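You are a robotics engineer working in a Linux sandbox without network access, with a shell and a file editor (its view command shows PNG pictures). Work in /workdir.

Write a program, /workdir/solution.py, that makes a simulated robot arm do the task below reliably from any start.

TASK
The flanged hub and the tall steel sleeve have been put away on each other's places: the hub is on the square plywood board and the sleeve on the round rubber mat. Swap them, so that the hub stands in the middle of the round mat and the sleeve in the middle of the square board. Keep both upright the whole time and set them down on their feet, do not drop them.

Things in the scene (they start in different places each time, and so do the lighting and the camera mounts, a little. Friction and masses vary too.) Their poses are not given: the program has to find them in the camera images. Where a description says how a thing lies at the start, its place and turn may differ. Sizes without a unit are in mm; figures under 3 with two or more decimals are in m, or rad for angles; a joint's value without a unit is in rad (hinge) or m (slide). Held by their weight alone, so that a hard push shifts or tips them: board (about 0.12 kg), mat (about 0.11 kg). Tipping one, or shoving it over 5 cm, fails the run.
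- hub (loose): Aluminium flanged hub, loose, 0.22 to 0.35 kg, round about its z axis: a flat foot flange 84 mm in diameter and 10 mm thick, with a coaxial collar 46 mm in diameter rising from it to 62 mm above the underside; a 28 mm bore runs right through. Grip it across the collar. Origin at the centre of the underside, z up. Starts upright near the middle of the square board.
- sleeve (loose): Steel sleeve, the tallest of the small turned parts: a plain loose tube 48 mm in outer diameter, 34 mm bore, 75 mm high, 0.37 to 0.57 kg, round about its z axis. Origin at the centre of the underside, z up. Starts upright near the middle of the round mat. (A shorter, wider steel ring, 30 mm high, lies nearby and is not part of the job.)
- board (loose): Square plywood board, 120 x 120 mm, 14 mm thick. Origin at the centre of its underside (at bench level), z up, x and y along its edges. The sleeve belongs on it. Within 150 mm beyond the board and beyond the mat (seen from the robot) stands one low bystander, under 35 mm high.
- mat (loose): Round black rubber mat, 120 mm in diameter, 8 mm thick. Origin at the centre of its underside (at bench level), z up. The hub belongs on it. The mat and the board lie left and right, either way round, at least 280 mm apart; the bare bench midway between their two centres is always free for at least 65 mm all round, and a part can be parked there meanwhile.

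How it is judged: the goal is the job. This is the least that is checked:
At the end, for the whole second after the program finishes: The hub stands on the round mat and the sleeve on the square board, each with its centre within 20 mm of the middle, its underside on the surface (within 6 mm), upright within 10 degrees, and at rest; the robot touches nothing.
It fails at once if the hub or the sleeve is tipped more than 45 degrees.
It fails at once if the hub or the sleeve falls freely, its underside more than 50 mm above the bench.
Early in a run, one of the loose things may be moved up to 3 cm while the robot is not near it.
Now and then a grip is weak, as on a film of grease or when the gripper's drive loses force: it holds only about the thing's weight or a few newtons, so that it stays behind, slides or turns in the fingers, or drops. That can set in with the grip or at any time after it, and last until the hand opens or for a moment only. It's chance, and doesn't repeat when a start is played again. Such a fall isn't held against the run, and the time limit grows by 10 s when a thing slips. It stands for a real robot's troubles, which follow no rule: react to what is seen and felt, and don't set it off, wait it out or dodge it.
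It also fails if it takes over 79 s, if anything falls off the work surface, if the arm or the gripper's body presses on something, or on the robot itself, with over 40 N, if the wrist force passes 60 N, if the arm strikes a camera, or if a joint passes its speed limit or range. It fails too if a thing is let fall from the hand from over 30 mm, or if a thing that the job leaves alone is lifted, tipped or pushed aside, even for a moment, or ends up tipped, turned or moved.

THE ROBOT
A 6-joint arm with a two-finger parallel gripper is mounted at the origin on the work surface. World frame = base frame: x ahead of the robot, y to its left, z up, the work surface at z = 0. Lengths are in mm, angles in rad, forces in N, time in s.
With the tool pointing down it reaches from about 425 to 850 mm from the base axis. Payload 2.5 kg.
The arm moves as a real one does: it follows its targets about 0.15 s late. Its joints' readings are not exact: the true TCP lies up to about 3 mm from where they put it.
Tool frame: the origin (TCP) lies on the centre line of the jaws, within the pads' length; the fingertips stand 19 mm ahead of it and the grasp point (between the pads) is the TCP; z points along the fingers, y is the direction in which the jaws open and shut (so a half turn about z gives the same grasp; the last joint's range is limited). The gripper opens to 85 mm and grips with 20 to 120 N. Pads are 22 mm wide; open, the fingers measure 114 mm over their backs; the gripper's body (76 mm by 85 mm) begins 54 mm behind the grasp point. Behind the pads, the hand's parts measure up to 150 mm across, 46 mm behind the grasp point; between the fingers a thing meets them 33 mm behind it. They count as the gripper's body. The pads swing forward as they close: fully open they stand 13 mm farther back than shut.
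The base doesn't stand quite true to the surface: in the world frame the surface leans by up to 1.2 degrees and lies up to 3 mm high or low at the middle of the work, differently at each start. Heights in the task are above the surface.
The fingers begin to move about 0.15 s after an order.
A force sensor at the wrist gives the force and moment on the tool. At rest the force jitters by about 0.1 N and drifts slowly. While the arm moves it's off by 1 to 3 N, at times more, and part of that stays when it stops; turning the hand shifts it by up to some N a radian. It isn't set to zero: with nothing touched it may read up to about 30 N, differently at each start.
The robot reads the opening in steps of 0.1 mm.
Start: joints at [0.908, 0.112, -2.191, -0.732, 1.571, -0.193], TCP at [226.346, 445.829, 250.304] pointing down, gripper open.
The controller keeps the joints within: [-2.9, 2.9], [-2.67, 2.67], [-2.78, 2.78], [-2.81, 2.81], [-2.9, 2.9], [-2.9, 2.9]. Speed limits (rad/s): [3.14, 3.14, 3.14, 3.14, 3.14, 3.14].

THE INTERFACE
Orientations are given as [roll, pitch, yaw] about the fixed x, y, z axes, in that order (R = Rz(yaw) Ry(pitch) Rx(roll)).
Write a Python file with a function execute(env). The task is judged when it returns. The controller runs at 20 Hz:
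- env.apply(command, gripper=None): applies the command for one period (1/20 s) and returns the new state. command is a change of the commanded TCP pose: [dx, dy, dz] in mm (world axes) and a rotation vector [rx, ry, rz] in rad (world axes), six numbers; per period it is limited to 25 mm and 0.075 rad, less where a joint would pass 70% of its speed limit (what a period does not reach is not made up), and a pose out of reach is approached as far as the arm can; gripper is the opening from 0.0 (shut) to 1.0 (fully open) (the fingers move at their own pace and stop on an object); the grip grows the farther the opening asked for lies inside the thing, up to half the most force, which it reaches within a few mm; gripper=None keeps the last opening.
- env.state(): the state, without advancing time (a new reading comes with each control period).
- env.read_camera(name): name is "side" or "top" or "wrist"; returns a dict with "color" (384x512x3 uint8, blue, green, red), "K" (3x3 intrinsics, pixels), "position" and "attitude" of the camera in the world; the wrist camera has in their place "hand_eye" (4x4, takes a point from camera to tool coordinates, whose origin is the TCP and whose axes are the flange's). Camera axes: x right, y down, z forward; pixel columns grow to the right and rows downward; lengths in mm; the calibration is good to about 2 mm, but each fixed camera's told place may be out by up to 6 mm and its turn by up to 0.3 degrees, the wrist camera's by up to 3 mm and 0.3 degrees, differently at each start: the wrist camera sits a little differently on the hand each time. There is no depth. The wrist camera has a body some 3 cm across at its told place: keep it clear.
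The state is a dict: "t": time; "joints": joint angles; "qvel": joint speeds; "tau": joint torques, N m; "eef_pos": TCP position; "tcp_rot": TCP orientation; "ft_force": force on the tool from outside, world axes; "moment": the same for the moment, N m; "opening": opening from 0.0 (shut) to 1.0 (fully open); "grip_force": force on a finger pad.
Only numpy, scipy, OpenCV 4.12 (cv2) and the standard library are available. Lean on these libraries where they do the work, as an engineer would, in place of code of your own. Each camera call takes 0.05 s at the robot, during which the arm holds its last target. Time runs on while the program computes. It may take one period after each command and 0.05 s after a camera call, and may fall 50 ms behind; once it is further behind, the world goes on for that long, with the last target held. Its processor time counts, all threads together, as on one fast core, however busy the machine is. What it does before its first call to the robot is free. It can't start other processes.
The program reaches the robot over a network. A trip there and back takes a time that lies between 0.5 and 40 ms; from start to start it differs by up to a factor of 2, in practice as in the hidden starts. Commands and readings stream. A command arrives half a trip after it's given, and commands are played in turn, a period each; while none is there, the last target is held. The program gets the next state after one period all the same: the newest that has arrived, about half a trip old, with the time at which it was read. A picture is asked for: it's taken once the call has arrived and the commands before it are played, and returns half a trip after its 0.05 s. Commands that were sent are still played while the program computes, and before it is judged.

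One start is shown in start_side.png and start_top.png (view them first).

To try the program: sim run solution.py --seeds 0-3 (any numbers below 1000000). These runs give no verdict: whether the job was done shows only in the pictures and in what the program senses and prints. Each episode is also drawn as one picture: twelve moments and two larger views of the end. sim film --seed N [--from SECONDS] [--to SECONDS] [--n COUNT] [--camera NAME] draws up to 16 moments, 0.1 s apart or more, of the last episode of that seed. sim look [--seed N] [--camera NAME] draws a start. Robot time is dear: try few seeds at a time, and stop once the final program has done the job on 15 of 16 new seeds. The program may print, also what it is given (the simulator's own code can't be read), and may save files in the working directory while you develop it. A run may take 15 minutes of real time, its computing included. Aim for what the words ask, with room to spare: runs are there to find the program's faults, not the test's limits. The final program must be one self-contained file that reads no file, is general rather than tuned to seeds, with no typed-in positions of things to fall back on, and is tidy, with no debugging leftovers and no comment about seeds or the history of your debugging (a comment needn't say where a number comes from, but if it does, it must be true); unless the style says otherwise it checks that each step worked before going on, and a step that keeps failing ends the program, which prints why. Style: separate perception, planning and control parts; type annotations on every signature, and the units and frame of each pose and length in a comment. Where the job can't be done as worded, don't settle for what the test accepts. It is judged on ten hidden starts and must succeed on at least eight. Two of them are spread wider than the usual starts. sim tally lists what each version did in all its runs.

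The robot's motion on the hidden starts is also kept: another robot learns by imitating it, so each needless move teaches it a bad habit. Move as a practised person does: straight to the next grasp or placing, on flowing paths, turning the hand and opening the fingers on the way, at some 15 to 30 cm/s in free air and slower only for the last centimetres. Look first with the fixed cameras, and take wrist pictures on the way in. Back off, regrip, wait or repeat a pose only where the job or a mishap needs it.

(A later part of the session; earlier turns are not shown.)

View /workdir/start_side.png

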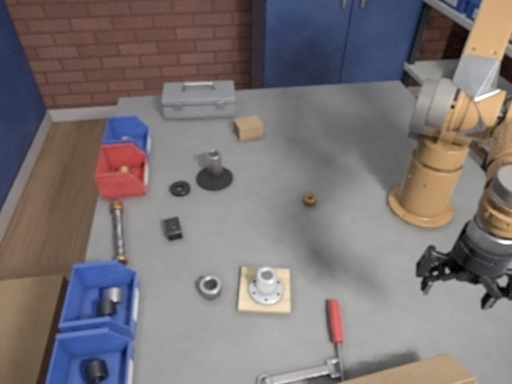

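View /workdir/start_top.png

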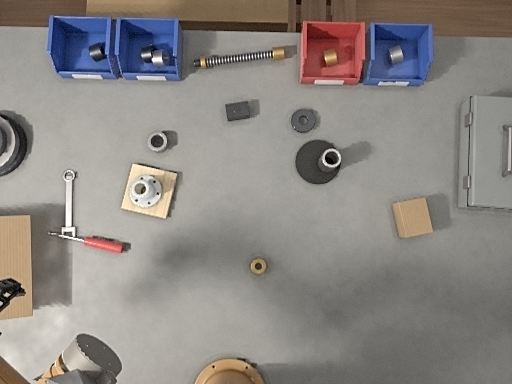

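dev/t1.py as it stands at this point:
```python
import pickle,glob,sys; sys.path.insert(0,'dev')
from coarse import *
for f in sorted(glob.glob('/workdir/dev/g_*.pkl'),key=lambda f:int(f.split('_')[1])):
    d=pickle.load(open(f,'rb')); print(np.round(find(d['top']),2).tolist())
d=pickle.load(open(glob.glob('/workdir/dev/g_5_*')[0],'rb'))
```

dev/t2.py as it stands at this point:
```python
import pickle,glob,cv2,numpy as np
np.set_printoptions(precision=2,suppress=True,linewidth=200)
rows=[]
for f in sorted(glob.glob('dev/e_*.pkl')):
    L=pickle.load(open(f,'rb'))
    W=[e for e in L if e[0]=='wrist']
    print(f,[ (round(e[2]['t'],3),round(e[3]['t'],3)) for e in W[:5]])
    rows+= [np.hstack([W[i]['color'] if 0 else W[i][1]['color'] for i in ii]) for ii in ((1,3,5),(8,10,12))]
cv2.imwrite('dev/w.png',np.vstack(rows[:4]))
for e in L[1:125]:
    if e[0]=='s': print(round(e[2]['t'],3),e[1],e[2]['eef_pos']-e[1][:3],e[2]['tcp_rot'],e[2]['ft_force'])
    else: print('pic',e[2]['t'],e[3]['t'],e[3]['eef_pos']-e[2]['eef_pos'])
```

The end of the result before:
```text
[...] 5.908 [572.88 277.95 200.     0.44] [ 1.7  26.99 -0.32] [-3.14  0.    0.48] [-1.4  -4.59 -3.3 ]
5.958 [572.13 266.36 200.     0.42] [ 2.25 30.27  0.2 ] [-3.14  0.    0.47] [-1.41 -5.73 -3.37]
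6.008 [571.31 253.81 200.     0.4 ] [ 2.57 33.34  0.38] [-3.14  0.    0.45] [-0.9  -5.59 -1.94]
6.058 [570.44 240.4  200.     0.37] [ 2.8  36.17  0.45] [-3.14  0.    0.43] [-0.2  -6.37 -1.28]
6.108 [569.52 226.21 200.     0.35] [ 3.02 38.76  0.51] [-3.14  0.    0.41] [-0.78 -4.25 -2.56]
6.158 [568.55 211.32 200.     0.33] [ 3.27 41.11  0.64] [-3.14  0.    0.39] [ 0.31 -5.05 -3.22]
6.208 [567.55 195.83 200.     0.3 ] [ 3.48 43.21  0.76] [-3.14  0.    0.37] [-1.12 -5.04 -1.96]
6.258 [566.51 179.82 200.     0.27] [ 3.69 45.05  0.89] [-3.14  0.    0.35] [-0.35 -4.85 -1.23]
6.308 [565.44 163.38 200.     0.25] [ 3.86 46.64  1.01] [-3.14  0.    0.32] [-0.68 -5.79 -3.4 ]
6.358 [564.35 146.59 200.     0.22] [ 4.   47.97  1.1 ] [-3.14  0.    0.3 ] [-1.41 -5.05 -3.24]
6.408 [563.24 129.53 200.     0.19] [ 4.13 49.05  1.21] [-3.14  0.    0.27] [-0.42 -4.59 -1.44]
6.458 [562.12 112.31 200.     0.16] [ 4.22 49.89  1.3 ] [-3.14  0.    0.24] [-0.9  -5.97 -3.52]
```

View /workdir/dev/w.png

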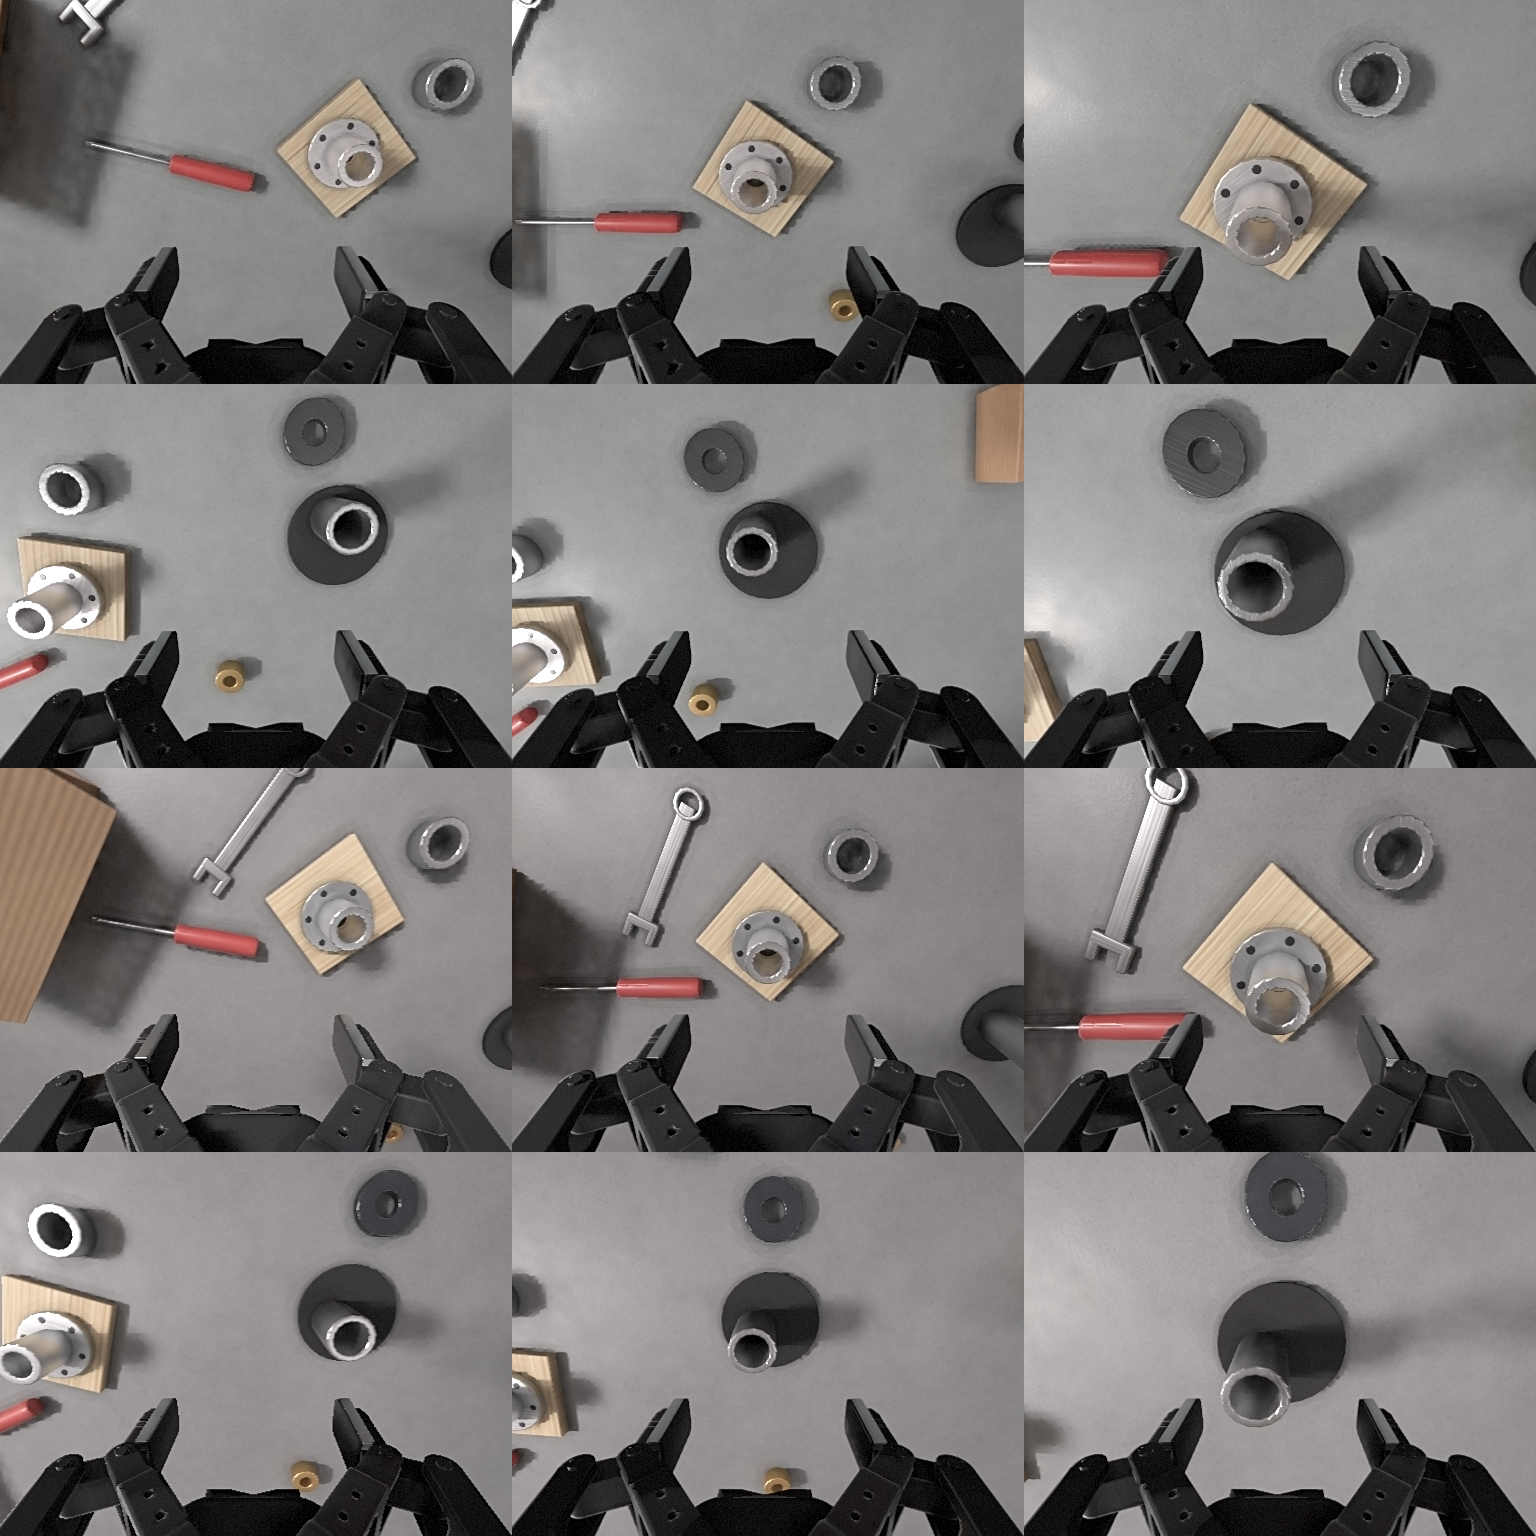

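```bash
cd /workdir; cat > dev/p_head.py <<'E'
"""Swap the flanged hub and the steel sleeve between the plywood board and the rubber mat.

The nearer part is parked on the bench midway, the other is carried round it to its place, and
the parked part follows. The top camera gives the layout, wrist pictures on the way in correct
it, and every set-down is felt with the force sensor.

Units: mm, rad, N, s. Positions are in the world (robot base) frame unless a comment says otherwise.
"""
from __future__ import annotations

from dataclasses import dataclass, replace
from typing import Any, Callable, Iterator

import cv2
import numpy as np
from numpy.typing import NDArray
from scipy.interpolate import BSpline
from scipy.optimize import least_squares
from scipy.spatial.transform import Rotation

cv2.setNumThreads(1)

Array = NDArray[np.floating]
UP = np.array([0.0, 0.0, 1.0])  # unit vector, world


class StepFailed(Exception):
    """A step kept failing; the message says why."""


# ======================================================================== the things

@dataclass(frozen=True)
class Edge:
    """A level round or square edge about a thing's z axis."""
    radius: float  # mm; half the side of a square
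    top: float  # mm above the thing's underside
    wall: float = 0.0  # mm of wall below the edge, whose foot is the outline on the near side
    square: bool = False
    step: tuple[float, float] | None = None  # (lightness, yellowness) sign going outward, if known


@dataclass(frozen=True)
class Shape:
    name: str
    height: float  # mm
    foot: float  # mm, radius of the underside (half the side of the board)
    edges: tuple[Edge, ...]
    waist: float = 0.0  # mm, diameter where the fingers grip


MAT = Shape("mat", 8.0, 60.0, (Edge(60.0, 8.0, 8.0, step=(1.0, 0.0)),))
BOARD = Shape("board", 14.0, 60.0, (Edge(60.0, 14.0, 14.0, square=True, step=(0.0, -1.0)),))
HUB = Shape("hub", 62.0, 42.0, (Edge(42.0, 10.0), Edge(23.0, 62.0), Edge(14.0, 62.0)), waist=46.0)
SLEEVE = Shape("sleeve", 75.0, 24.0, (Edge(24.0, 75.0), Edge(17.0, 75.0)), waist=48.0)

E
cat > dev/p_perc.py <<'E'

# ======================================================================== perception

EDGE_CONTRAST = 0.03  # change of log lightness per sample at which an edge counts half
YELLOW_GAIN = 2.5  # weight of yellowness against log lightness


@dataclass(frozen=True)
class Sighting:
    position: Array  # mm, centre of the underside, in the frame of the view
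    yaw: float  # rad about z
    support: float  # share of the modelled outline that lies on an edge in the picture


@dataclass(frozen=True)
class View:
    """A picture, and the pose of its camera in the frame in which things are sought."""
    image: Array  # rows x columns x (log lightness, yellowness)
    intrinsics: Array  # 3x3, pixels
    rotation: Array  # 3x3, camera axes to frame axes
    origin: Array  # mm, camera centre in the frame

    def project(self, points: Array) -> Array:
        """Pixels (column, row) of points given in mm in the view's frame."""
        rays = (points - self.origin) @ (self.intrinsics @ self.rotation.T).T
        return rays[..., :2] / rays[..., 2:]

    def plan(self, corner: Array, cells: tuple[int, int], cell: float) -> Array:
        """The picture laid on a level grid of `cell` mm from `corner` (mm); columns along x."""
        axes = np.column_stack([[cell, 0, 0], [0, cell, 0], corner - self.origin])
        return cv2.warpPerspective(self.image, self.intrinsics @ self.rotation.T @ axes, cells,
                                   flags=cv2.INTER_LINEAR | cv2.WARP_INVERSE_MAP,
                                   borderMode=cv2.BORDER_REPLICATE)


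def edge_channels(color: NDArray[np.uint8]) -> Array:
    """Log lightness and yellowness, in which an edge is as strong in shade as in light."""
    blue, green, red = cv2.split(cv2.GaussianBlur(color.astype(np.float32), (0, 0), 0.7))
    return cv2.merge([np.log((blue + green + red) / 3 + 12), YELLOW_GAIN * (red - blue) / (red + blue + 30)])


def fixed_view(shot: dict[str, Any]) -> View:
    """A fixed camera's picture in the world frame."""
    rotation = Rotation.from_euler("xyz", shot["attitude"]).as_matrix()
    return View(edge_channels(shot["color"]), shot["K"], rotation, np.asarray(shot["position"]))


def wrist_view(shot: dict[str, Any], tcp: Array, attitude: Array) -> View:
    """A wrist picture in the world frame, taken at `tcp` (mm) and `attitude` (3x3, tool to world)."""
    mount = np.asarray(shot["hand_eye"])  # camera to tool, mm
    return View(edge_channels(shot["color"]), shot["K"], attitude @ mount[:3, :3], tcp + attitude @ mount[:3, 3])


def edge_match(plan: Array, edge: Edge, cell: float, yaws: Array) -> Array:
    """How well the edge fits about each cell of a plan picture, for each yaw: at best 1."""
    plan = cv2.GaussianBlur(plan, (0, 0), 0.8)
    gx, gy = (cv2.Sobel(plan, -1, dx, 1 - dx, scale=1 / 8) for dx in (1, 0))
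    if edge.step is None:  # doubled angles: an edge's direction counts, its sign does not
        norm = (gx * gx + gy * gy).sum(axis=2) + EDGE_CONTRAST ** 2
        fields, turns = ((gx * gx - gy * gy).sum(axis=2) / norm, 2 * (gx * gy).sum(axis=2) / norm), 2
    else:
        gx, gy = gx @ np.float32(edge.step), gy @ np.float32(edge.step)
        norm = np.hypot(gx, gy) + 2 * EDGE_CONTRAST
        fields, turns = (gx / norm, gy / norm), 1
    half = int(edge.radius * (1.42 if edge.square else 1.0) / cell) + 3
    y, x = np.mgrid[-half:half + 1, -half:half + 1] * cell
    scores = []
    for yaw in yaws:
        normal = np.arctan2(y, x)
        if edge.square:
            normal = yaw + np.round((normal - yaw) / (np.pi / 2)) * (np.pi / 2)
        band = np.exp(-2 * ((x * np.cos(normal) + y * np.sin(normal) - edge.radius) / cell) ** 2)
        band /= band.sum()
        scores.append(cv2.filter2D(fields[0], -1, band * np.cos(turns * normal))
                      + cv2.filter2D(fields[1], -1, band * np.sin(turns * normal)))
    return np.array(scores)


def search(view: View, shape: Shape, centre: Array, reach: tuple[float, float], cell: float,
           yaws: Array) -> Sighting:
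    """The best rough match within `reach` (mm along x and y) of `centre` (mm), at its height."""
    border = int(1.42 * shape.foot / cell) + 3
    inner = np.ceil(np.array(reach) / cell).astype(int)
    cells = tuple(int(n) for n in 2 * (inner + border) + 1)
    corner = centre - np.append(inner + border, 0) * cell
    score = sum(edge_match(view.plan(corner + UP * (edge.top - edge.wall / 4), cells, cell), edge, cell, yaws)
                for edge in shape.edges)[:, border:-border, border:-border]
    turn, row, column = np.unravel_index(score.argmax(), score.shape)
    return Sighting(corner + np.array([column + border, row + border, 0]) * cell, float(yaws[turn]),
                    float(score.max()) / len(shape.edges))


def outline(edge: Edge, pose: Array, eye: Array) -> tuple[Array, Array]:
    """Points (mm, thing's frame) and outward normals of an edge seen from `eye`; pose is x, y, z, yaw."""
    angle = (np.arange(64) + 0.5) * (2 * np.pi / 64)
    facing = np.round(angle / (np.pi / 2)) * (np.pi / 2) if edge.square else angle
    flat = np.zeros_like(angle)
    normals = np.column_stack([np.cos(facing), np.sin(facing), flat])
    points = np.column_stack([np.cos(angle), np.sin(angle), flat]) * (edge.radius / np.cos(angle - facing))[:, None]
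    eye = Rotation.from_euler("z", -pose[3]).apply(eye - pose[:3])
    points[:, 2] = edge.top - edge.wall * (((eye - points) * normals).sum(axis=1) > 0)
    return points, normals


def placed(points: Array, pose: Array) -> Array:
    """Points of a thing's frame (mm) moved to the pose x, y, z (mm), yaw (rad)."""
    cos, sin = np.cos(pose[3]), np.sin(pose[3])
    return points @ np.array([[cos, sin, 0], [-sin, cos, 0], [0, 0, 1]]) + pose[:3]


def match_edge(view: View, edge: Edge, pose: Array, window: float) -> tuple[Array, Array, Array]:
    """Outline points (mm, thing's frame) with an edge within `window` pixels: its pixels and normals."""
    points, normals = outline(edge, pose, view.origin)
    pixels = view.project(placed(points, pose))
    along = view.project(placed(points + np.cross(UP, normals), pose)) - pixels
    across = np.column_stack([-along[:, 1], along[:, 0]]) / np.linalg.norm(along, axis=1)[:, None]
    across *= np.sign(((view.project(placed(points + normals, pose)) - pixels) * across).sum(axis=1))[:, None]
    offsets = np.arange(-window - 1, window + 1.01, 0.25)  # pixels
    samples = (pixels[:, None] + offsets[:, None] * across[:, None]).astype(np.float32)
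    profile = cv2.remap(view.image, samples, None, cv2.INTER_CUBIC, borderMode=cv2.BORDER_REPLICATE)
    slope, offsets = profile[:, 4:] - profile[:, :-4], offsets[2:-2]
    strength = np.linalg.norm(slope, axis=2) if edge.step is None else slope @ np.array(edge.step)
    peak = strength.argmax(axis=1)
    found = (strength.max(axis=1) > EDGE_CONTRAST) & (peak > 0) & (peak < len(offsets) - 1)
    return points[found], (pixels + offsets[peak, None] * across)[found], across[found]


def refine(view: View, shape: Shape, guess: Sighting, height_spread: float) -> Sighting:
    """Fit the shape's edges to the picture; the guessed height is good to `height_spread` mm."""
    start = pose = np.append(guess.position, guess.yaw)
    spread = np.array([50.0, 50.0, height_spread, 1.0 if shape.edges[0].square else 1e-3])  # mm, rad
    support = 0.0
    for window in (4.0, 2.5, 2.0):
        matches = [match_edge(view, edge, pose, window) for edge in shape.edges]
        points, pixels, across = (np.concatenate(column) for column in zip(*matches))

        def misfit(trial: Array) -> Array:
            gaps = ((view.project(placed(points, trial)) - pixels) * across).sum(axis=1)
            return np.concatenate([gaps, (trial - start) / spread])

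        fit = least_squares(misfit, pose, loss="soft_l1", f_scale=0.3, x_scale=[1, 1, 1, 0.02], max_nfev=8)
        pose, support = fit.x, float((np.abs(fit.fun[:-4]) < 1.2).sum()) / (64 * len(shape.edges))
    return Sighting(pose[:3], float(pose[3]), support)
E
cat > dev/t3.py <<'E'
import pickle,glob,time
exec(open('dev/p_head.py').read()+open('dev/p_perc.py').read())
np.set_printoptions(precision=2,suppress=True,linewidth=200)
def layout(v):
    o={}
    for pl,pt in((MAT,SLEEVE),(BOARD,HUB)):
        g=search(v,pl,np.array([570.,0,0]),(200,450),3.5,np.radians(np.arange(0,90,7.5)) if pl is BOARD else np.zeros(1))
        r=refine(v,pl,g,.01)
        g2=search(v,pt,r.position+UP*pl.height,(45,45),1.5,np.zeros(1)); r2=refine(v,pt,g2,.01)
        o[pl]=r;o[pt]=r2
        print('  ',pl.name,r.position,round(g.support,2),round(r.support,2),pt.name,r2.position-r.position,round(g2.support,2),round(r2.support,2),end='')
    print();return o
for f in glob.glob('dev/g_*.pkl'):
    t=time.process_time();layout(fixed_view(pickle.load(open(f,'rb'))['top']))
print(time.process_time()-t)
for f in sorted(glob.glob('dev/e_*.pkl')):
    L=pickle.load(open(f,'rb')); o=layout(fixed_view(L[0][1]))
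    S=[e for e in L if e[0]=='s']; print('start',L[0][2]['eef_pos'],[S[i][2]['eef_pos']-S[i][1][:3] for i in (49,67,85,160)])
    for e in L:
        if e[0]!='wrist':continue
        a,b=e[2],e[3]
        pl,pt=min(((MAT,SLEEVE),(BOARD,HUB)),key=lambda p:np.linalg.norm(o[p[0]].position-a['eef_pos']))
        t=time.process_time()
        v=wrist_view(e[1],a['eef_pos'],Rotation.from_euler('xyz',a['tcp_rot']).as_matrix())
        g=search(v,pl,o[pl].position,(45,45),2.5,o[pl].yaw+(np.radians([-10,-5,0,5,10]) if pl is BOARD else np.zeros(1))); r=refine(v,pl,g,20)
        g2=search(v,pt,r.position+UP*pl.height,(45,45),1.5,np.zeros(1)); r2=refine(v,pt,g2,.01)
        print(pl.name,a['eef_pos'],'d',b['eef_pos']-a['eef_pos'],round(b['t']-a['t'],3),'|',r.position,round(g.support,2),round(r.support,2),r2.position,round(g2.support,2),round(r2.support,2),round(time.process_time()-t,3))
E
OMP_NUM_THREADS=1 python3 dev/t3.py
```

```text
   mat [516.82 270.3   -0.  ] 0.74 0.92 sleeve [22.31 -3.91  8.  ] 0.86 0.59   board [ 474.23 -135.44    0.  ] 0.5 0.41 hub [ 0.11  0.55 14.  ] 0.73 0.67
   mat [ 598.32 -168.61   -0.  ] 0.77 0.95 sleeve [15.34  0.19  8.  ] 0.95 0.69   board [527.7  304.83   0.  ] 0.45 0.73 hub [-0.04 -4.38 14.  ] 0.7 0.7
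   mat [ 469.29 -178.39   -0.  ] 0.7 0.95 sleeve [ -1.71 -24.31   8.  ] 0.96 0.79   board [527.09 232.68   0.  ] 0.42 0.45 hub [ 0.94  5.27 14.  ] 0.7 0.67
   mat [476.06  78.9   -0.  ] 0.81 1.0 sleeve [-21.45   7.4    8.  ] 0.97 0.89   board [ 476.59 -297.38    0.  ] 0.47 0.33 hub [-1.71 12.05 14.  ] 0.72 0.74
   mat [552.21 342.16  -0.  ] 0.74 0.91 sleeve [15.87 17.97  8.  ] 0.88 0.65   board [ 451.85 -109.16    0.  ] 0.44 0.02 hub [ 1.34  8.81 14.  ] 0.7 0.73
   mat [ 514.96 -245.14   -0.  ] 0.78 1.0 sleeve [-6.13 -1.12  8.  ] 0.97 0.8   board [453.18 121.95   0.  ] 0.45 0.45 hub [-4.05 -7.42 14.  ] 0.71 0.73
   mat [540.22 -76.95  -0.  ] 0.81 1.0 sleeve [-4.39 19.9   8.  ] 0.97 0.73   board [494.63 275.54   0.  ] 0.4 0.27 hub [-3.86 -4.95 14.  ] 0.71 0.72
   mat [ 602.97 -324.07   -0.  ] 0.77 0.91 sleeve [  3.41 -19.71   8.  ] 0.89 0.55   board [647.41  92.45   0.  ] 0.46 0.45 hub [-11.98  -3.85  14.  ] 0.65 0.69
   mat [ 492.91 -163.25   -0.  ] 0.75 0.95 sleeve [24.58  4.9   8.  ] 0.87 0.55   board [467.71 163.49   0.  ] 0.4 0.36 hub [ 1.04  6.08 14.  ] 0.64 0.68
   mat [575.15 327.61  -0.  ] 0.78 0.84 sleeve [  1.4  -13.05   8.  ] 0.97 0.52   board [ 551.02 -133.74    0.  ] 0.39 0.05 hub [11.32 -8.84 14.  ] 0.67 0.69
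   mat [531.26  97.38  -0.  ] 0.79 0.92 sleeve [ 11.45 -12.27   8.  ] 0.98 0.51   board [ 507.54 -228.74    0.  ] 0.43 0.58 hub [ 4.38  3.27 14.  ] 0.69 0.7
   mat [ 472.01 -102.35   -0.  ] 0.82 0.98 sleeve [ -7.03 -11.59   8.  ] 0.97 0.59   board [469.04 243.4    0.  ] 0.45 0.48 hub [ 1.98  0.54 14.  ] 0.7 0.77
0.12828305799999984
   mat [ 492.91 -163.25   -0.  ] 0.75 0.95 sleeve [24.58  4.9   8.  ] 0.87 0.55   board [467.71 163.49   0.  ] 0.4 0.36 hub [ 1.04  6.08 14.  ] 0.64 0.68
start [225.52 444.79 246.8 ] [array([0.71, 1.23, 3.57]), array([1.36, 1.06, 4.13]), array([1.14, 1.05, 3.95]), array([0.41, 1.16, 3.59])]
board [322.51 334.16 232.49] d [ 12.35 -13.97  -1.38] 0.067 | [467.8  168.97   7.12] 0.4 0.92 [465.54 176.09  21.12] 0.62 0.63 0.044
board [394.76 248.7  218.78] d [ 11.46 -13.26  -2.05] 0.067 | [467.13 168.96  12.49] 0.46 0.98 [464.96 175.5   26.49] 0.66 0.47 0.042
board [441.48 194.3  210.09] d [ 7.99 -9.42 -1.64] 0.067 | [468.89 166.45  14.4 ] 0.47 1.0 [466.52 171.85  28.4 ] 0.72 0.46 0.042
board [474.71 156.23 203.57] d [ 0.03 -0.04 -0.02] 0.067 | [471.35 162.51  14.08] 0.45 1.0 [469.21 167.9   28.08] 0.69 0.51 0.043
board [475.36 156.06 154.13] d [-0.11 -0.02 -0.07] 0.058 | [470.77 162.07  11.14] 0.43 0.95 [469.   167.63  25.14] 0.61 0.47 0.042
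board [475.14 156.05 118.95] d [-0.11 -0.02 -0.09] 0.067 | [470.53 161.81   9.67] 0.42 0.89 [469.7  167.64  23.67] 0.53 0.44 0.044
board [472.81 155.69 130.13] d [ 0.42  0.09 10.03] 0.058 | [470.33 161.91   7.39] 0.46 0.92 [468.1  168.21  21.39] 0.54 0.36 0.043
board [481.57  33.2  203.03] d [  0.83 -15.59   0.02] 0.067 | [468.94 163.11  13.15] 0.31 0.83 [467.34 168.17  27.15] 0.68 0.46 0.045
mat [486.86 -60.08 204.18] d [  0.79 -14.58  -0.03] 0.067 | [ 492.68 -159.21   -5.54] 0.8 1.0 [ 517.04 -153.15    2.46] 0.97 0.88 0.022
mat [ 490.47 -119.81  203.75] d [  0.58 -10.42  -0.17] 0.067 | [ 492.22 -158.73   -3.93] 0.79 0.98 [ 516.16 -152.09    4.07] 0.97 0.96 0.024
mat [ 492.84 -161.77  203.53] d [ 0.   -0.06  0.02] 0.067 | [ 492.02 -160.92   -3.14] 0.79 1.0 [ 516.12 -153.69    4.86] 0.97 0.98 0.023
mat [ 493.15 -162.21  154.  ] d [-0.07  0.03 -0.04] 0.067 | [ 491.8  -161.21   -2.38] 0.78 1.0 [ 515.87 -153.96    5.62] 0.96 0.94 0.024
mat [ 493.1  -162.17  118.94] d [-0.07  0.03 -0.04] 0.067 | [ 491.63 -161.26   -1.7 ] 0.66 0.97 [ 515.74 -154.22    6.3 ] 0.86 0.77 0.024
mat [ 491.02 -161.09  130.12] d [ 0.38 -0.19 10.05] 0.058 | [ 491.5  -161.17   -4.85] 0.77 1.0 [ 515.51 -153.94    3.15] 0.93 0.89 0.024
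   mat [540.22 -76.95  -0.  ] 0.81 1.0 sleeve [-4.39 19.9   8.  ] 0.97 0.73   board [494.63 275.54   0.  ] 0.4 0.27 hub [-3.86 -4.95 14.  ] 0.71 0.72
start [225.54 444.79 246.79] [array([0.81, 1.25, 3.79]), array([1.16, 1.11, 4.  ]), array([1.06, 1.09, 3.89]), array([0.3 , 1.12, 3.56])]
board [328.86 377.66 232.28] d [12.95 -8.7  -2.45] 0.067 | [491.79 277.44   7.93] 0.37 0.89 [483.53 273.53  21.93] 0.65 0.69 0.041
board [407.01 326.41 218.48] d [12.21 -8.09 -2.22] 0.067 | [490.76 277.33  12.35] 0.43 0.97 [484.23 272.6   26.35] 0.67 0.52 0.041
board [457.45 293.59 209.82] d [ 7.66 -5.18 -1.58] 0.058 | [492.73 275.65  12.06] 0.47 1.0 [486.36 270.56  26.06] 0.73 0.62 0.042
board [492.81 270.25 203.79] d [ 0.01 -0.05 -0.02] 0.067 | [495.6  273.28  12.19] 0.47 1.0 [489.35 268.19  26.19] 0.72 0.47 0.041
board [493.16 270.11 154.  ] d [-0.04 -0.01 -0.01] 0.058 | [495.1  273.08   9.41] 0.45 1.0 [489.32 267.84  23.41] 0.7 0.47 0.04
board [493.06 270.09 118.89] d [0.03 0.02 0.05] 0.067 | [494.57 272.85   7.47] 0.41 0.88 [489.16 268.04  21.47] 0.61 0.52 0.041
board [490.97 269.35 130.01] d [ 0.47  0.13 11.69] 0.067 | [494.6  272.88   6.07] 0.45 0.95 [489.11 267.71  20.07] 0.67 0.53 0.042
board [511.45 136.63 203.46] d [  2.35 -16.9    0.04] 0.067 | [493.06 272.25  11.98] 0.39 0.83 [488.81 266.05  25.98] 0.59 0.46 0.042
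mat [524.98  35.45 204.04] d [  2.65 -15.91   0.7 ] 0.067 | [536.9  -75.81  -8.79] 0.66 0.91 [530.63 -57.66  -0.79] 0.92 0.86 0.021
mat [534.36 -29.09 204.14] d [ 1.35 -9.9  -0.06] 0.058 | [537.07 -75.    -7.32] 0.72 0.84 [530.14 -56.2    0.68] 0.83 0.9 0.022
mat [540.81 -74.72 203.52] d [ 0.03 -0.07  0.02] 0.067 | [537.01 -76.49  -7.41] 0.73 0.86 [529.98 -57.14   0.59] 0.8 0.92 0.022
mat [541.16 -75.13 154.02] d [-0.05  0.04 -0.03] 0.058 | [536.73 -76.39  -6.48] 0.7 0.81 [529.81 -57.17   1.52] 0.8 0.95 0.022
mat [541.07 -75.09 118.92] d [ 0.03 -0.02  0.03] 0.067 | [536.52 -76.35  -6.22] 0.7 0.89 [529.41 -57.07   1.78] 0.77 0.88 0.024
mat [538.9  -74.42 130.05] d [ 0.48 -0.17 11.7 ] 0.067 | [536.62 -76.35  -8.37] 0.71 0.81 [529.52 -57.06  -0.37] 0.8 0.88 0.024
   mat [575.15 327.61  -0.  ] 0.78 0.84 sleeve [  1.4  -13.05   8.  ] 0.97 0.52   board [ 551.02 -133.74    0.  ] 0.39 0.05 hub [11.32 -8.84 14.  ] 0.67 0.69
start [225.66 445.08 249.24] [array([0.54, 0.95, 1.27]), array([0.9 , 0.82, 1.49]), array([0.8 , 0.75, 1.34]), array([0.18, 0.91, 0.97])]
mat [363.71 399.2  230.65] d [15.02 -5.14 -2.2 ] 0.058 | [580.23 327.03 -10.13] 0.62 0.73 [578.04 312.46  -2.13] 0.82 0.8 0.023
mat [466.75 364.74 216.51] d [15.98 -5.56 -2.42] 0.067 | [577.12 328.08  -6.25] 0.66 0.75 [574.66 314.06   1.75] 0.78 0.8 0.023
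mat [531.64 342.54 206.97] d [11.22 -4.08 -1.93] 0.067 | [576.97 327.85  -6.15] 0.66 0.83 [574.01 313.59   1.85] 0.85 0.82 0.024
mat [576.54 326.95 201.27] d [ 0.06 -0.05  0.04] 0.058 | [577.83 326.89  -6.59] 0.67 0.8 [574.46 313.22   1.41] 0.88 0.83 0.024
mat [576.9  326.82 151.49] d [ 0.03 -0.    0.03] 0.058 | [577.81 326.7   -6.26] 0.67 0.73 [574.36 312.77   1.74] 0.83 0.77 0.023
mat [576.8  326.75 116.34] d [0.02 0.01 0.03] 0.067 | [577.78 326.51  -5.64] 0.66 0.77 [574.37 312.45   2.36] 0.8 0.72 0.023
mat [575.06 326.09 128.57] d [ 0.85  0.26 12.73] 0.067 | [577.73 326.55  -7.44] 0.66 0.8 [574.26 312.68   0.56] 0.82 0.7 0.024
mat [565.3  145.46 201.4 ] d [ -1.25 -19.83   0.09] 0.058 | [576.79 333.17  -6.34] 0.68 0.84 [573.62 320.45   1.67] 0.83 0.94 0.023
board [556.44   9.68 201.78] d [ -1.22 -18.54   0.04] 0.058 | [ 559.76 -131.24    5.59] 0.43 0.8 [ 570.98 -137.98   19.59] 0.6 0.47 0.042
board [550.18 -76.31 202.51] d [ -0.61 -15.08   0.66] 0.067 | [ 559.12 -132.88    7.88] 0.48 1.0 [ 570.12 -142.11   21.88] 0.71 0.44 0.04
board [ 546.71 -134.97  201.11] d [-0.   -0.08 -0.01] 0.067 | [ 558.97 -137.28    8.8 ] 0.5 1.0 [ 569.71 -145.7    22.8 ] 0.73 0.43 0.04
board [ 546.98 -135.41  151.57] d [-0.04  0.02 -0.01] 0.058 | [ 558.39 -137.33    5.69] 0.53 1.0 [ 569.15 -146.02   19.69] 0.74 0.4 0.042
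board [ 546.89 -135.36  116.45] d [ 0.01 -0.01  0.  ] 0.058 | [ 557.94 -137.37    3.88] 0.54 1.0 [ 568.95 -145.99   17.88] 0.72 0.35 0.042
board [ 544.91 -134.52  128.9 ] d [ 0.47 -0.21 12.01] 0.067 | [ 558.11 -137.31    3.35] 0.54 1.0 [ 569.06 -145.98   17.35] 0.72 0.36 0.043
```

```bash
cd /workdir; cat > dev/t4.py <<'E'
import pickle,glob,time
exec(open('dev/p_head.py').read()+open('dev/p_perc.py').read())
np.set_printoptions(precision=2,suppress=True,linewidth=200)
L=pickle.load(open('dev/e_492_-163.pkl','rb'));W=[e for e in L if e[0]=='wrist']
out=[]
for i,pos in((3,[471,162,14.]),(5,[470.5,162,9.6])):
    e=W[i];a=e[2]
    v=wrist_view(e[1],a['eef_pos'],Rotation.from_euler('xyz',a['tcp_rot']).as_matrix())
    g=search(v,BOARD,np.array(pos),(20,20),2.5,np.radians(np.arange(0,90,4))); r=refine(v,BOARD,g,20)
    g2=search(v,HUB,r.position+UP*14,(45,45),1.5,np.zeros(1)); r2=refine(v,HUB,g2,.01)
    im=cv2.resize(e[1]['color'],None,fx=4,fy=4,interpolation=cv2.INTER_NEAREST)
    for sh,s in((BOARD,r),(HUB,r2)):
        po=np.append(s.position,s.yaw)
        for ed in sh.edges:
            for p in v.project(placed(outline(ed,po,v.origin)[0],po)): cv2.circle(im,tuple(((p+.5)*4).astype(int)),1,(0,0,255),-1)
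    out.append(im[360:1160,600:1420])
cv2.imwrite('dev/w.png',np.hstack(out))
print(W[3][1]['color'][128,265:295].T)
E
python3 dev/t4.py
```

View /workdir/dev/w.png

```text
[[136 140 148 150 139 132 141 154 157 131  98  66  52  33  36  40  54  63  69  79  87  92  94 108 117 127 130 130 131 131]
 [162 167 174 176 164 157 164 176 176 148 113  78  61  40  41  43  56  65  70  81  88  94  95 109 118 128 131 131 132 132]
 [184 189 195 197 185 177 184 194 192 162 125  87  68  46  45  46  58  66  71  81  88  93  95 109 118 128 131 131 132 132]]
```

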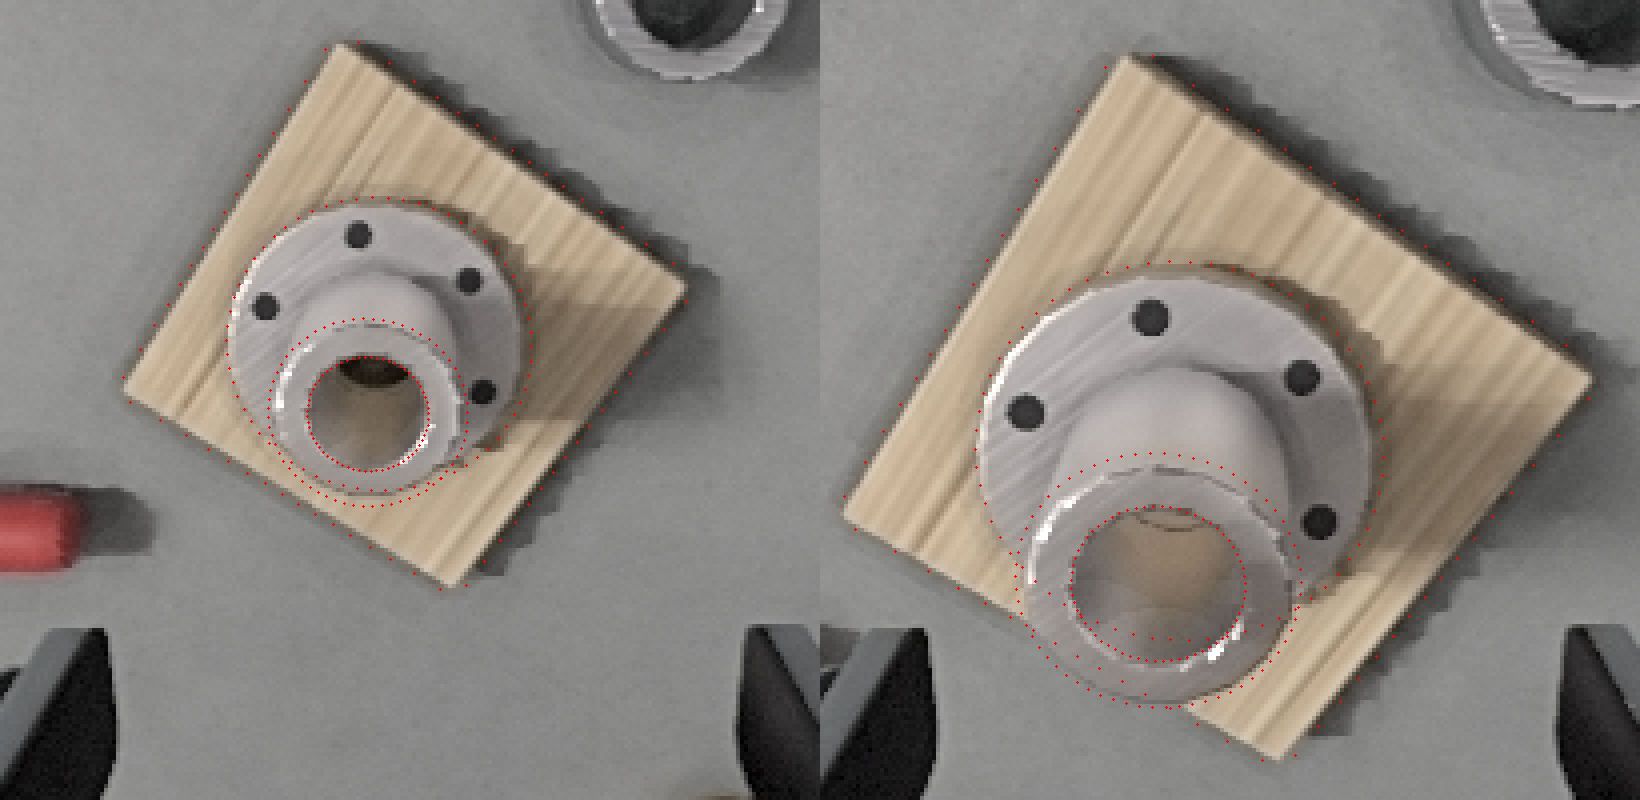

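```bash
cd /workdir; python3 - <<'E'
p=open('dev/p_perc.py').read()
p=p.replace('''    """Log lightness and yellowness, in which an edge is as strong in shade as in light."""''','''    """Lightness and yellowness, relative to the picture's usual lightness."""''')
p=p.replace('''    return cv2.merge([np.log((blue + green + red) / 3 + 12), YELLOW_GAIN * (red - blue) / (red + blue + 30)])''','''    lightness = (blue + green + red) / 3
    return cv2.merge([lightness, YELLOW_GAIN * (red - blue)]) / float(np.median(lightness[::8, ::8]) + 10)''')
p=p.replace("YELLOW_GAIN = 2.5","YELLOW_GAIN = 1.5").replace("log lightness","lightness").replace("EDGE_CONTRAST = 0.03","EDGE_CONTRAST = 0.02")
open('dev/p_perc.py','w').write(p)
E
OMP_NUM_THREADS=1 python3 dev/t3.py
```

```text
   mat [516.71 270.22  -0.  ] 0.75 0.91 sleeve [22.74 -4.53  8.  ] 0.89 0.55   board [ 474.87 -133.22    0.  ] 0.72 1.0 hub [-0.68 -1.95 14.  ] 0.83 0.77
   mat [ 598.   -168.69   -0.  ] 0.77 1.0 sleeve [15.32  1.13  8.  ] 0.96 0.64   board [527.88 304.36  -0.  ] 0.69 1.0 hub [-0.11 -3.86 14.  ] 0.82 0.67
   mat [ 469.18 -177.88   -0.  ] 0.71 0.92 sleeve [ -1.51 -24.75   8.  ] 0.96 0.7   board [527.87 233.5   -0.  ] 0.68 1.0 hub [ 0.27  4.41 14.  ] 0.81 0.65
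   mat [476.14  78.55  -0.  ] 0.81 0.89 sleeve [-21.81   7.56   8.  ] 0.98 0.73   board [ 476.93 -296.77    0.  ] 0.67 1.0 hub [-1.93 11.2  14.  ] 0.8 0.72
   mat [552.18 341.78  -0.  ] 0.74 0.89 sleeve [16.44 18.68  8.  ] 0.92 0.52   board [ 452.63 -108.94   -0.  ] 0.7 1.0 hub [ 0.68  8.06 14.  ] 0.78 0.72
   mat [ 514.91 -245.08   -0.  ] 0.77 1.0 sleeve [-6.36 -0.89  8.  ] 0.97 0.85   board [454.96 121.26  -0.  ] 0.65 1.0 hub [-5.73 -6.71 14.  ] 0.81 0.7
   mat [540.31 -76.92  -0.  ] 0.8 1.0 sleeve [-4.83 19.34  8.  ] 0.97 0.66   board [497.47 275.08   0.  ] 0.7 1.0 hub [-6.82 -4.4  14.  ] 0.8 0.69
   mat [ 602.69 -323.64   -0.  ] 0.76 0.92 sleeve [  3.86 -20.63   8.  ] 0.9 0.58   board [646.92  92.1   -0.  ] 0.7 1.0 hub [-11.08  -3.65  14.  ] 0.78 0.64
   mat [ 492.54 -163.04   -0.  ] 0.76 0.95 sleeve [24.98  6.63  8.  ] 0.89 0.61   board [471.1  162.94   0.  ] 0.68 1.0 hub [-2.43  6.5  14.  ] 0.74 0.67
   mat [575.7 327.5  -0. ] 0.79 0.95 sleeve [ -0.81 -13.23   8.  ] 0.97 0.61   board [ 551.59 -133.93   -0.  ] 0.68 1.0 hub [10.91 -8.52 14.  ] 0.78 0.68
   mat [531.72  97.69  -0.  ] 0.8 0.95 sleeve [ 10.14 -12.77   8.  ] 0.98 0.44   board [ 511.82 -225.44    0.  ] 0.68 1.0 hub [ 0.42  0.15 14.  ] 0.79 0.68
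   mat [ 472.26 -102.31   -0.  ] 0.81 1.0 sleeve [-7.44 -9.55  8.  ] 0.98 0.64   board [469.95 245.6   -0.  ] 0.68 1.0 hub [ 1.01 -1.91 14.  ] 0.78 0.76
0.12835009800000008
   mat [ 492.54 -163.04   -0.  ] 0.76 0.95 sleeve [24.98  6.63  8.  ] 0.89 0.61   board [471.1  162.94   0.  ] 0.68 1.0 hub [-2.43  6.5  14.  ] 0.74 0.67
start [225.52 444.79 246.8 ] [array([0.71, 1.23, 3.57]), array([1.36, 1.06, 4.13]), array([1.14, 1.05, 3.95]), array([0.41, 1.16, 3.59])]
board [322.51 334.16 232.49] d [ 12.35 -13.97  -1.38] 0.067 | [469.76 164.1   -0.87] 0.6 0.92 [467.72 170.2   13.13] 0.73 0.79 0.045
board [394.76 248.7  218.78] d [ 11.46 -13.26  -2.05] 0.067 | [467.26 165.7    3.41] 0.69 1.0 [464.6  172.02  17.41] 0.76 0.65 0.042
board [441.48 194.3  210.09] d [ 7.99 -9.42 -1.64] 0.067 | [467.28 164.67   4.11] 0.71 1.0 [464.49 170.73  18.11] 0.86 0.69 0.04
board [474.71 156.23 203.57] d [ 0.03 -0.04 -0.02] 0.067 | [468.42 162.44   3.75] 0.69 1.0 [465.77 168.17  17.75] 0.83 0.85 0.042
board [475.36 156.06 154.13] d [-0.11 -0.02 -0.07] 0.058 | [468.23 161.93   4.61] 0.66 0.95 [465.86 167.8   18.61] 0.74 0.7 0.046
board [475.14 156.05 118.95] d [-0.11 -0.02 -0.09] 0.067 | [468.15 161.74   3.98] 0.63 0.89 [465.22 167.65  17.98] 0.64 0.6 0.044
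board [472.81 155.69 130.13] d [ 0.42  0.09 10.03] 0.058 | [468.13 161.9    1.94] 0.67 0.94 [465.39 167.8   15.94] 0.65 0.64 0.041
board [481.57  33.2  203.03] d [  0.83 -15.59   0.02] 0.067 | [465.38 167.8    3.4 ] 0.53 0.88 [463.47 173.86  17.4 ] 0.8 0.72 0.043
mat [486.86 -60.08 204.18] d [  0.79 -14.58  -0.03] 0.067 | [ 492.95 -158.76   -4.03] 0.79 0.97 [ 517.59 -152.37    3.97] 0.97 0.68 0.023
mat [ 490.47 -119.81  203.75] d [  0.58 -10.42  -0.17] 0.067 | [ 492.56 -158.67   -2.54] 0.77 0.98 [ 516.65 -151.82    5.46] 0.97 0.91 0.024
mat [ 492.84 -161.77  203.53] d [ 0.   -0.06  0.02] 0.067 | [ 492.3  -160.95   -1.95] 0.77 1.0 [ 516.57 -153.94    6.05] 0.97 0.95 0.02
mat [ 493.15 -162.21  154.  ] d [-0.07  0.03 -0.04] 0.067 | [ 492.04 -161.29   -1.47] 0.76 0.98 [ 516.18 -154.21    6.53] 0.96 0.85 0.024
mat [ 493.1  -162.17  118.94] d [-0.07  0.03 -0.04] 0.067 | [ 491.8  -161.31   -1.15] 0.65 0.98 [ 516.1  -154.44    6.85] 0.87 0.68 0.022
mat [ 491.02 -161.09  130.12] d [ 0.38 -0.19 10.05] 0.058 | [ 491.72 -161.2    -4.09] 0.75 0.98 [ 515.95 -154.19    3.91] 0.94 0.69 0.023
   mat [540.31 -76.92  -0.  ] 0.8 1.0 sleeve [-4.83 19.34  8.  ] 0.97 0.66   board [497.47 275.08   0.  ] 0.7 1.0 hub [-6.82 -4.4  14.  ] 0.8 0.69
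start [225.54 444.79 246.79] [array([0.81, 1.25, 3.79]), array([1.16, 1.11, 4.  ]), array([1.06, 1.09, 3.89]), array([0.3 , 1.12, 3.56])]
board [328.86 377.66 232.28] d [12.95 -8.7  -2.45] 0.067 | [494.23 272.65  -1.22] 0.63 0.92 [487.13 268.33  12.78] 0.74 0.77 0.042
board [407.01 326.41 218.48] d [12.21 -8.09 -2.22] 0.067 | [491.4  274.     2.66] 0.69 0.98 [484.88 269.42  16.66] 0.74 0.7 0.042
board [457.45 293.59 209.82] d [ 7.66 -5.18 -1.58] 0.058 | [491.79 273.77   2.37] 0.73 1.0 [484.74 268.62  16.37] 0.84 0.72 0.04
board [492.81 270.25 203.79] d [ 0.01 -0.05 -0.02] 0.067 | [493.16 272.33   2.16] 0.73 1.0 [486.21 267.39  16.16] 0.83 0.68 0.041
board [493.16 270.11 154.  ] d [-0.04 -0.01 -0.01] 0.058 | [493.18 272.18   2.3 ] 0.71 1.0 [486.24 267.21  16.3 ] 0.79 0.61 0.042
board [493.06 270.09 118.89] d [0.03 0.02 0.05] 0.067 | [492.74 272.02   1.89] 0.63 0.91 [485.56 267.13  15.89] 0.7 0.51 0.04
board [490.97 269.35 130.01] d [ 0.47  0.13 11.69] 0.067 | [492.81 272.11   0.12] 0.68 0.97 [485.73 267.18  14.12] 0.76 0.54 0.043
board [511.45 136.63 203.46] d [  2.35 -16.9    0.04] 0.067 | [489.89 276.85   1.28] 0.64 0.89 [484.01 271.34  15.28] 0.73 0.75 0.041
mat [524.98  35.45 204.04] d [  2.65 -15.91   0.7 ] 0.067 | [537.27 -75.05  -6.99] 0.63 0.89 [531.21 -56.56   1.01] 0.92 0.75 0.022
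mat [534.36 -29.09 204.14] d [ 1.35 -9.9  -0.06] 0.058 | [537.35 -74.71  -5.71] 0.7 0.84 [530.8  -55.93   2.29] 0.85 0.93 0.022
mat [540.81 -74.72 203.52] d [ 0.03 -0.07  0.02] 0.067 | [537.31 -76.41  -5.92] 0.72 0.91 [530.63 -57.28   2.08] 0.83 0.95 0.022
mat [541.16 -75.13 154.02] d [-0.05  0.04 -0.03] 0.058 | [537.03 -76.33  -5.19] 0.68 0.83 [530.44 -57.33   2.81] 0.85 0.94 0.022
mat [541.07 -75.09 118.92] d [ 0.03 -0.02  0.03] 0.067 | [536.75 -76.3   -5.34] 0.69 0.84 [529.84 -57.17   2.66] 0.8 0.81 0.022
mat [538.9  -74.42 130.05] d [ 0.48 -0.17 11.7 ] 0.067 | [536.86 -76.32  -7.35] 0.7 0.81 [529.97 -57.16   0.65] 0.83 0.9 0.022
   mat [575.7 327.5  -0. ] 0.79 0.95 sleeve [ -0.81 -13.23   8.  ] 0.97 0.61   board [ 551.59 -133.93   -0.  ] 0.68 1.0 hub [10.91 -8.52 14.  ] 0.78 0.68
start [225.66 445.08 249.24] [array([0.54, 0.95, 1.27]), array([0.9 , 0.82, 1.49]), array([0.8 , 0.75, 1.34]), array([0.18, 0.91, 0.97])]
mat [363.71 399.2  230.65] d [15.02 -5.14 -2.2 ] 0.058 | [579.63 327.52  -8.93] 0.64 0.67 [577.28 312.87  -0.93] 0.88 0.81 0.024
mat [466.75 364.74 216.51] d [15.98 -5.56 -2.42] 0.067 | [577.09 328.31  -5.67] 0.66 0.72 [574.55 314.27   2.33] 0.82 0.8 0.024
mat [531.64 342.54 206.97] d [11.22 -4.08 -1.93] 0.067 | [577.03 327.95  -5.38] 0.66 0.81 [574.19 313.91   2.62] 0.87 0.81 0.024
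mat [576.54 326.95 201.27] d [ 0.06 -0.05  0.04] 0.058 | [578.08 327.07  -5.35] 0.68 0.78 [575.07 313.36   2.65] 0.9 0.78 0.024
mat [576.9  326.82 151.49] d [ 0.03 -0.    0.03] 0.058 | [577.92 326.81  -5.52] 0.68 0.7 [574.87 312.6    2.48] 0.86 0.73 0.023
mat [576.8  326.75 116.34] d [0.02 0.01 0.03] 0.067 | [577.89 326.58  -4.92] 0.66 0.73 [574.9  312.11   3.08] 0.83 0.67 0.021
mat [575.06 326.09 128.57] d [ 0.85  0.26 12.73] 0.067 | [577.84 326.61  -6.77] 0.67 0.78 [574.85 312.37   1.23] 0.85 0.63 0.023
mat [565.3  145.46 201.4 ] d [ -1.25 -19.83   0.09] 0.058 | [577.04 332.55  -5.06] 0.68 0.81 [573.91 319.65   2.94] 0.86 0.95 0.021
board [556.44   9.68 201.78] d [ -1.22 -18.54   0.04] 0.058 | [ 557.07 -135.67   -4.46] 0.64 0.89 [ 568.29 -143.92    9.54] 0.72 0.65 0.041
board [550.18 -76.31 202.51] d [ -0.61 -15.08   0.66] 0.067 | [ 556.61 -134.39   -2.12] 0.71 1.0 [ 567.82 -143.73   11.88] 0.82 0.67 0.04
board [ 546.71 -134.97  201.11] d [-0.   -0.08 -0.01] 0.067 | [ 557.   -136.5    -1.04] 0.73 1.0 [ 567.29 -144.73   12.96] 0.84 0.57 0.04
board [ 546.98 -135.41  151.57] d [-0.04  0.02 -0.01] 0.058 | [ 556.58 -136.79   -1.18] 0.74 1.0 [ 566.95 -144.85   12.82] 0.85 0.51 0.042
board [ 546.89 -135.36  116.45] d [ 0.01 -0.01  0.  ] 0.058 | [ 556.48 -136.93   -1.41] 0.74 1.0 [ 566.72 -144.8    12.59] 0.83 0.43 0.042
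board [ 544.91 -134.52  128.9 ] d [ 0.47 -0.21 12.01] 0.067 | [ 556.56 -136.57   -2.64] 0.75 1.0 [ 566.66 -144.86   11.36] 0.84 0.41 0.043
```

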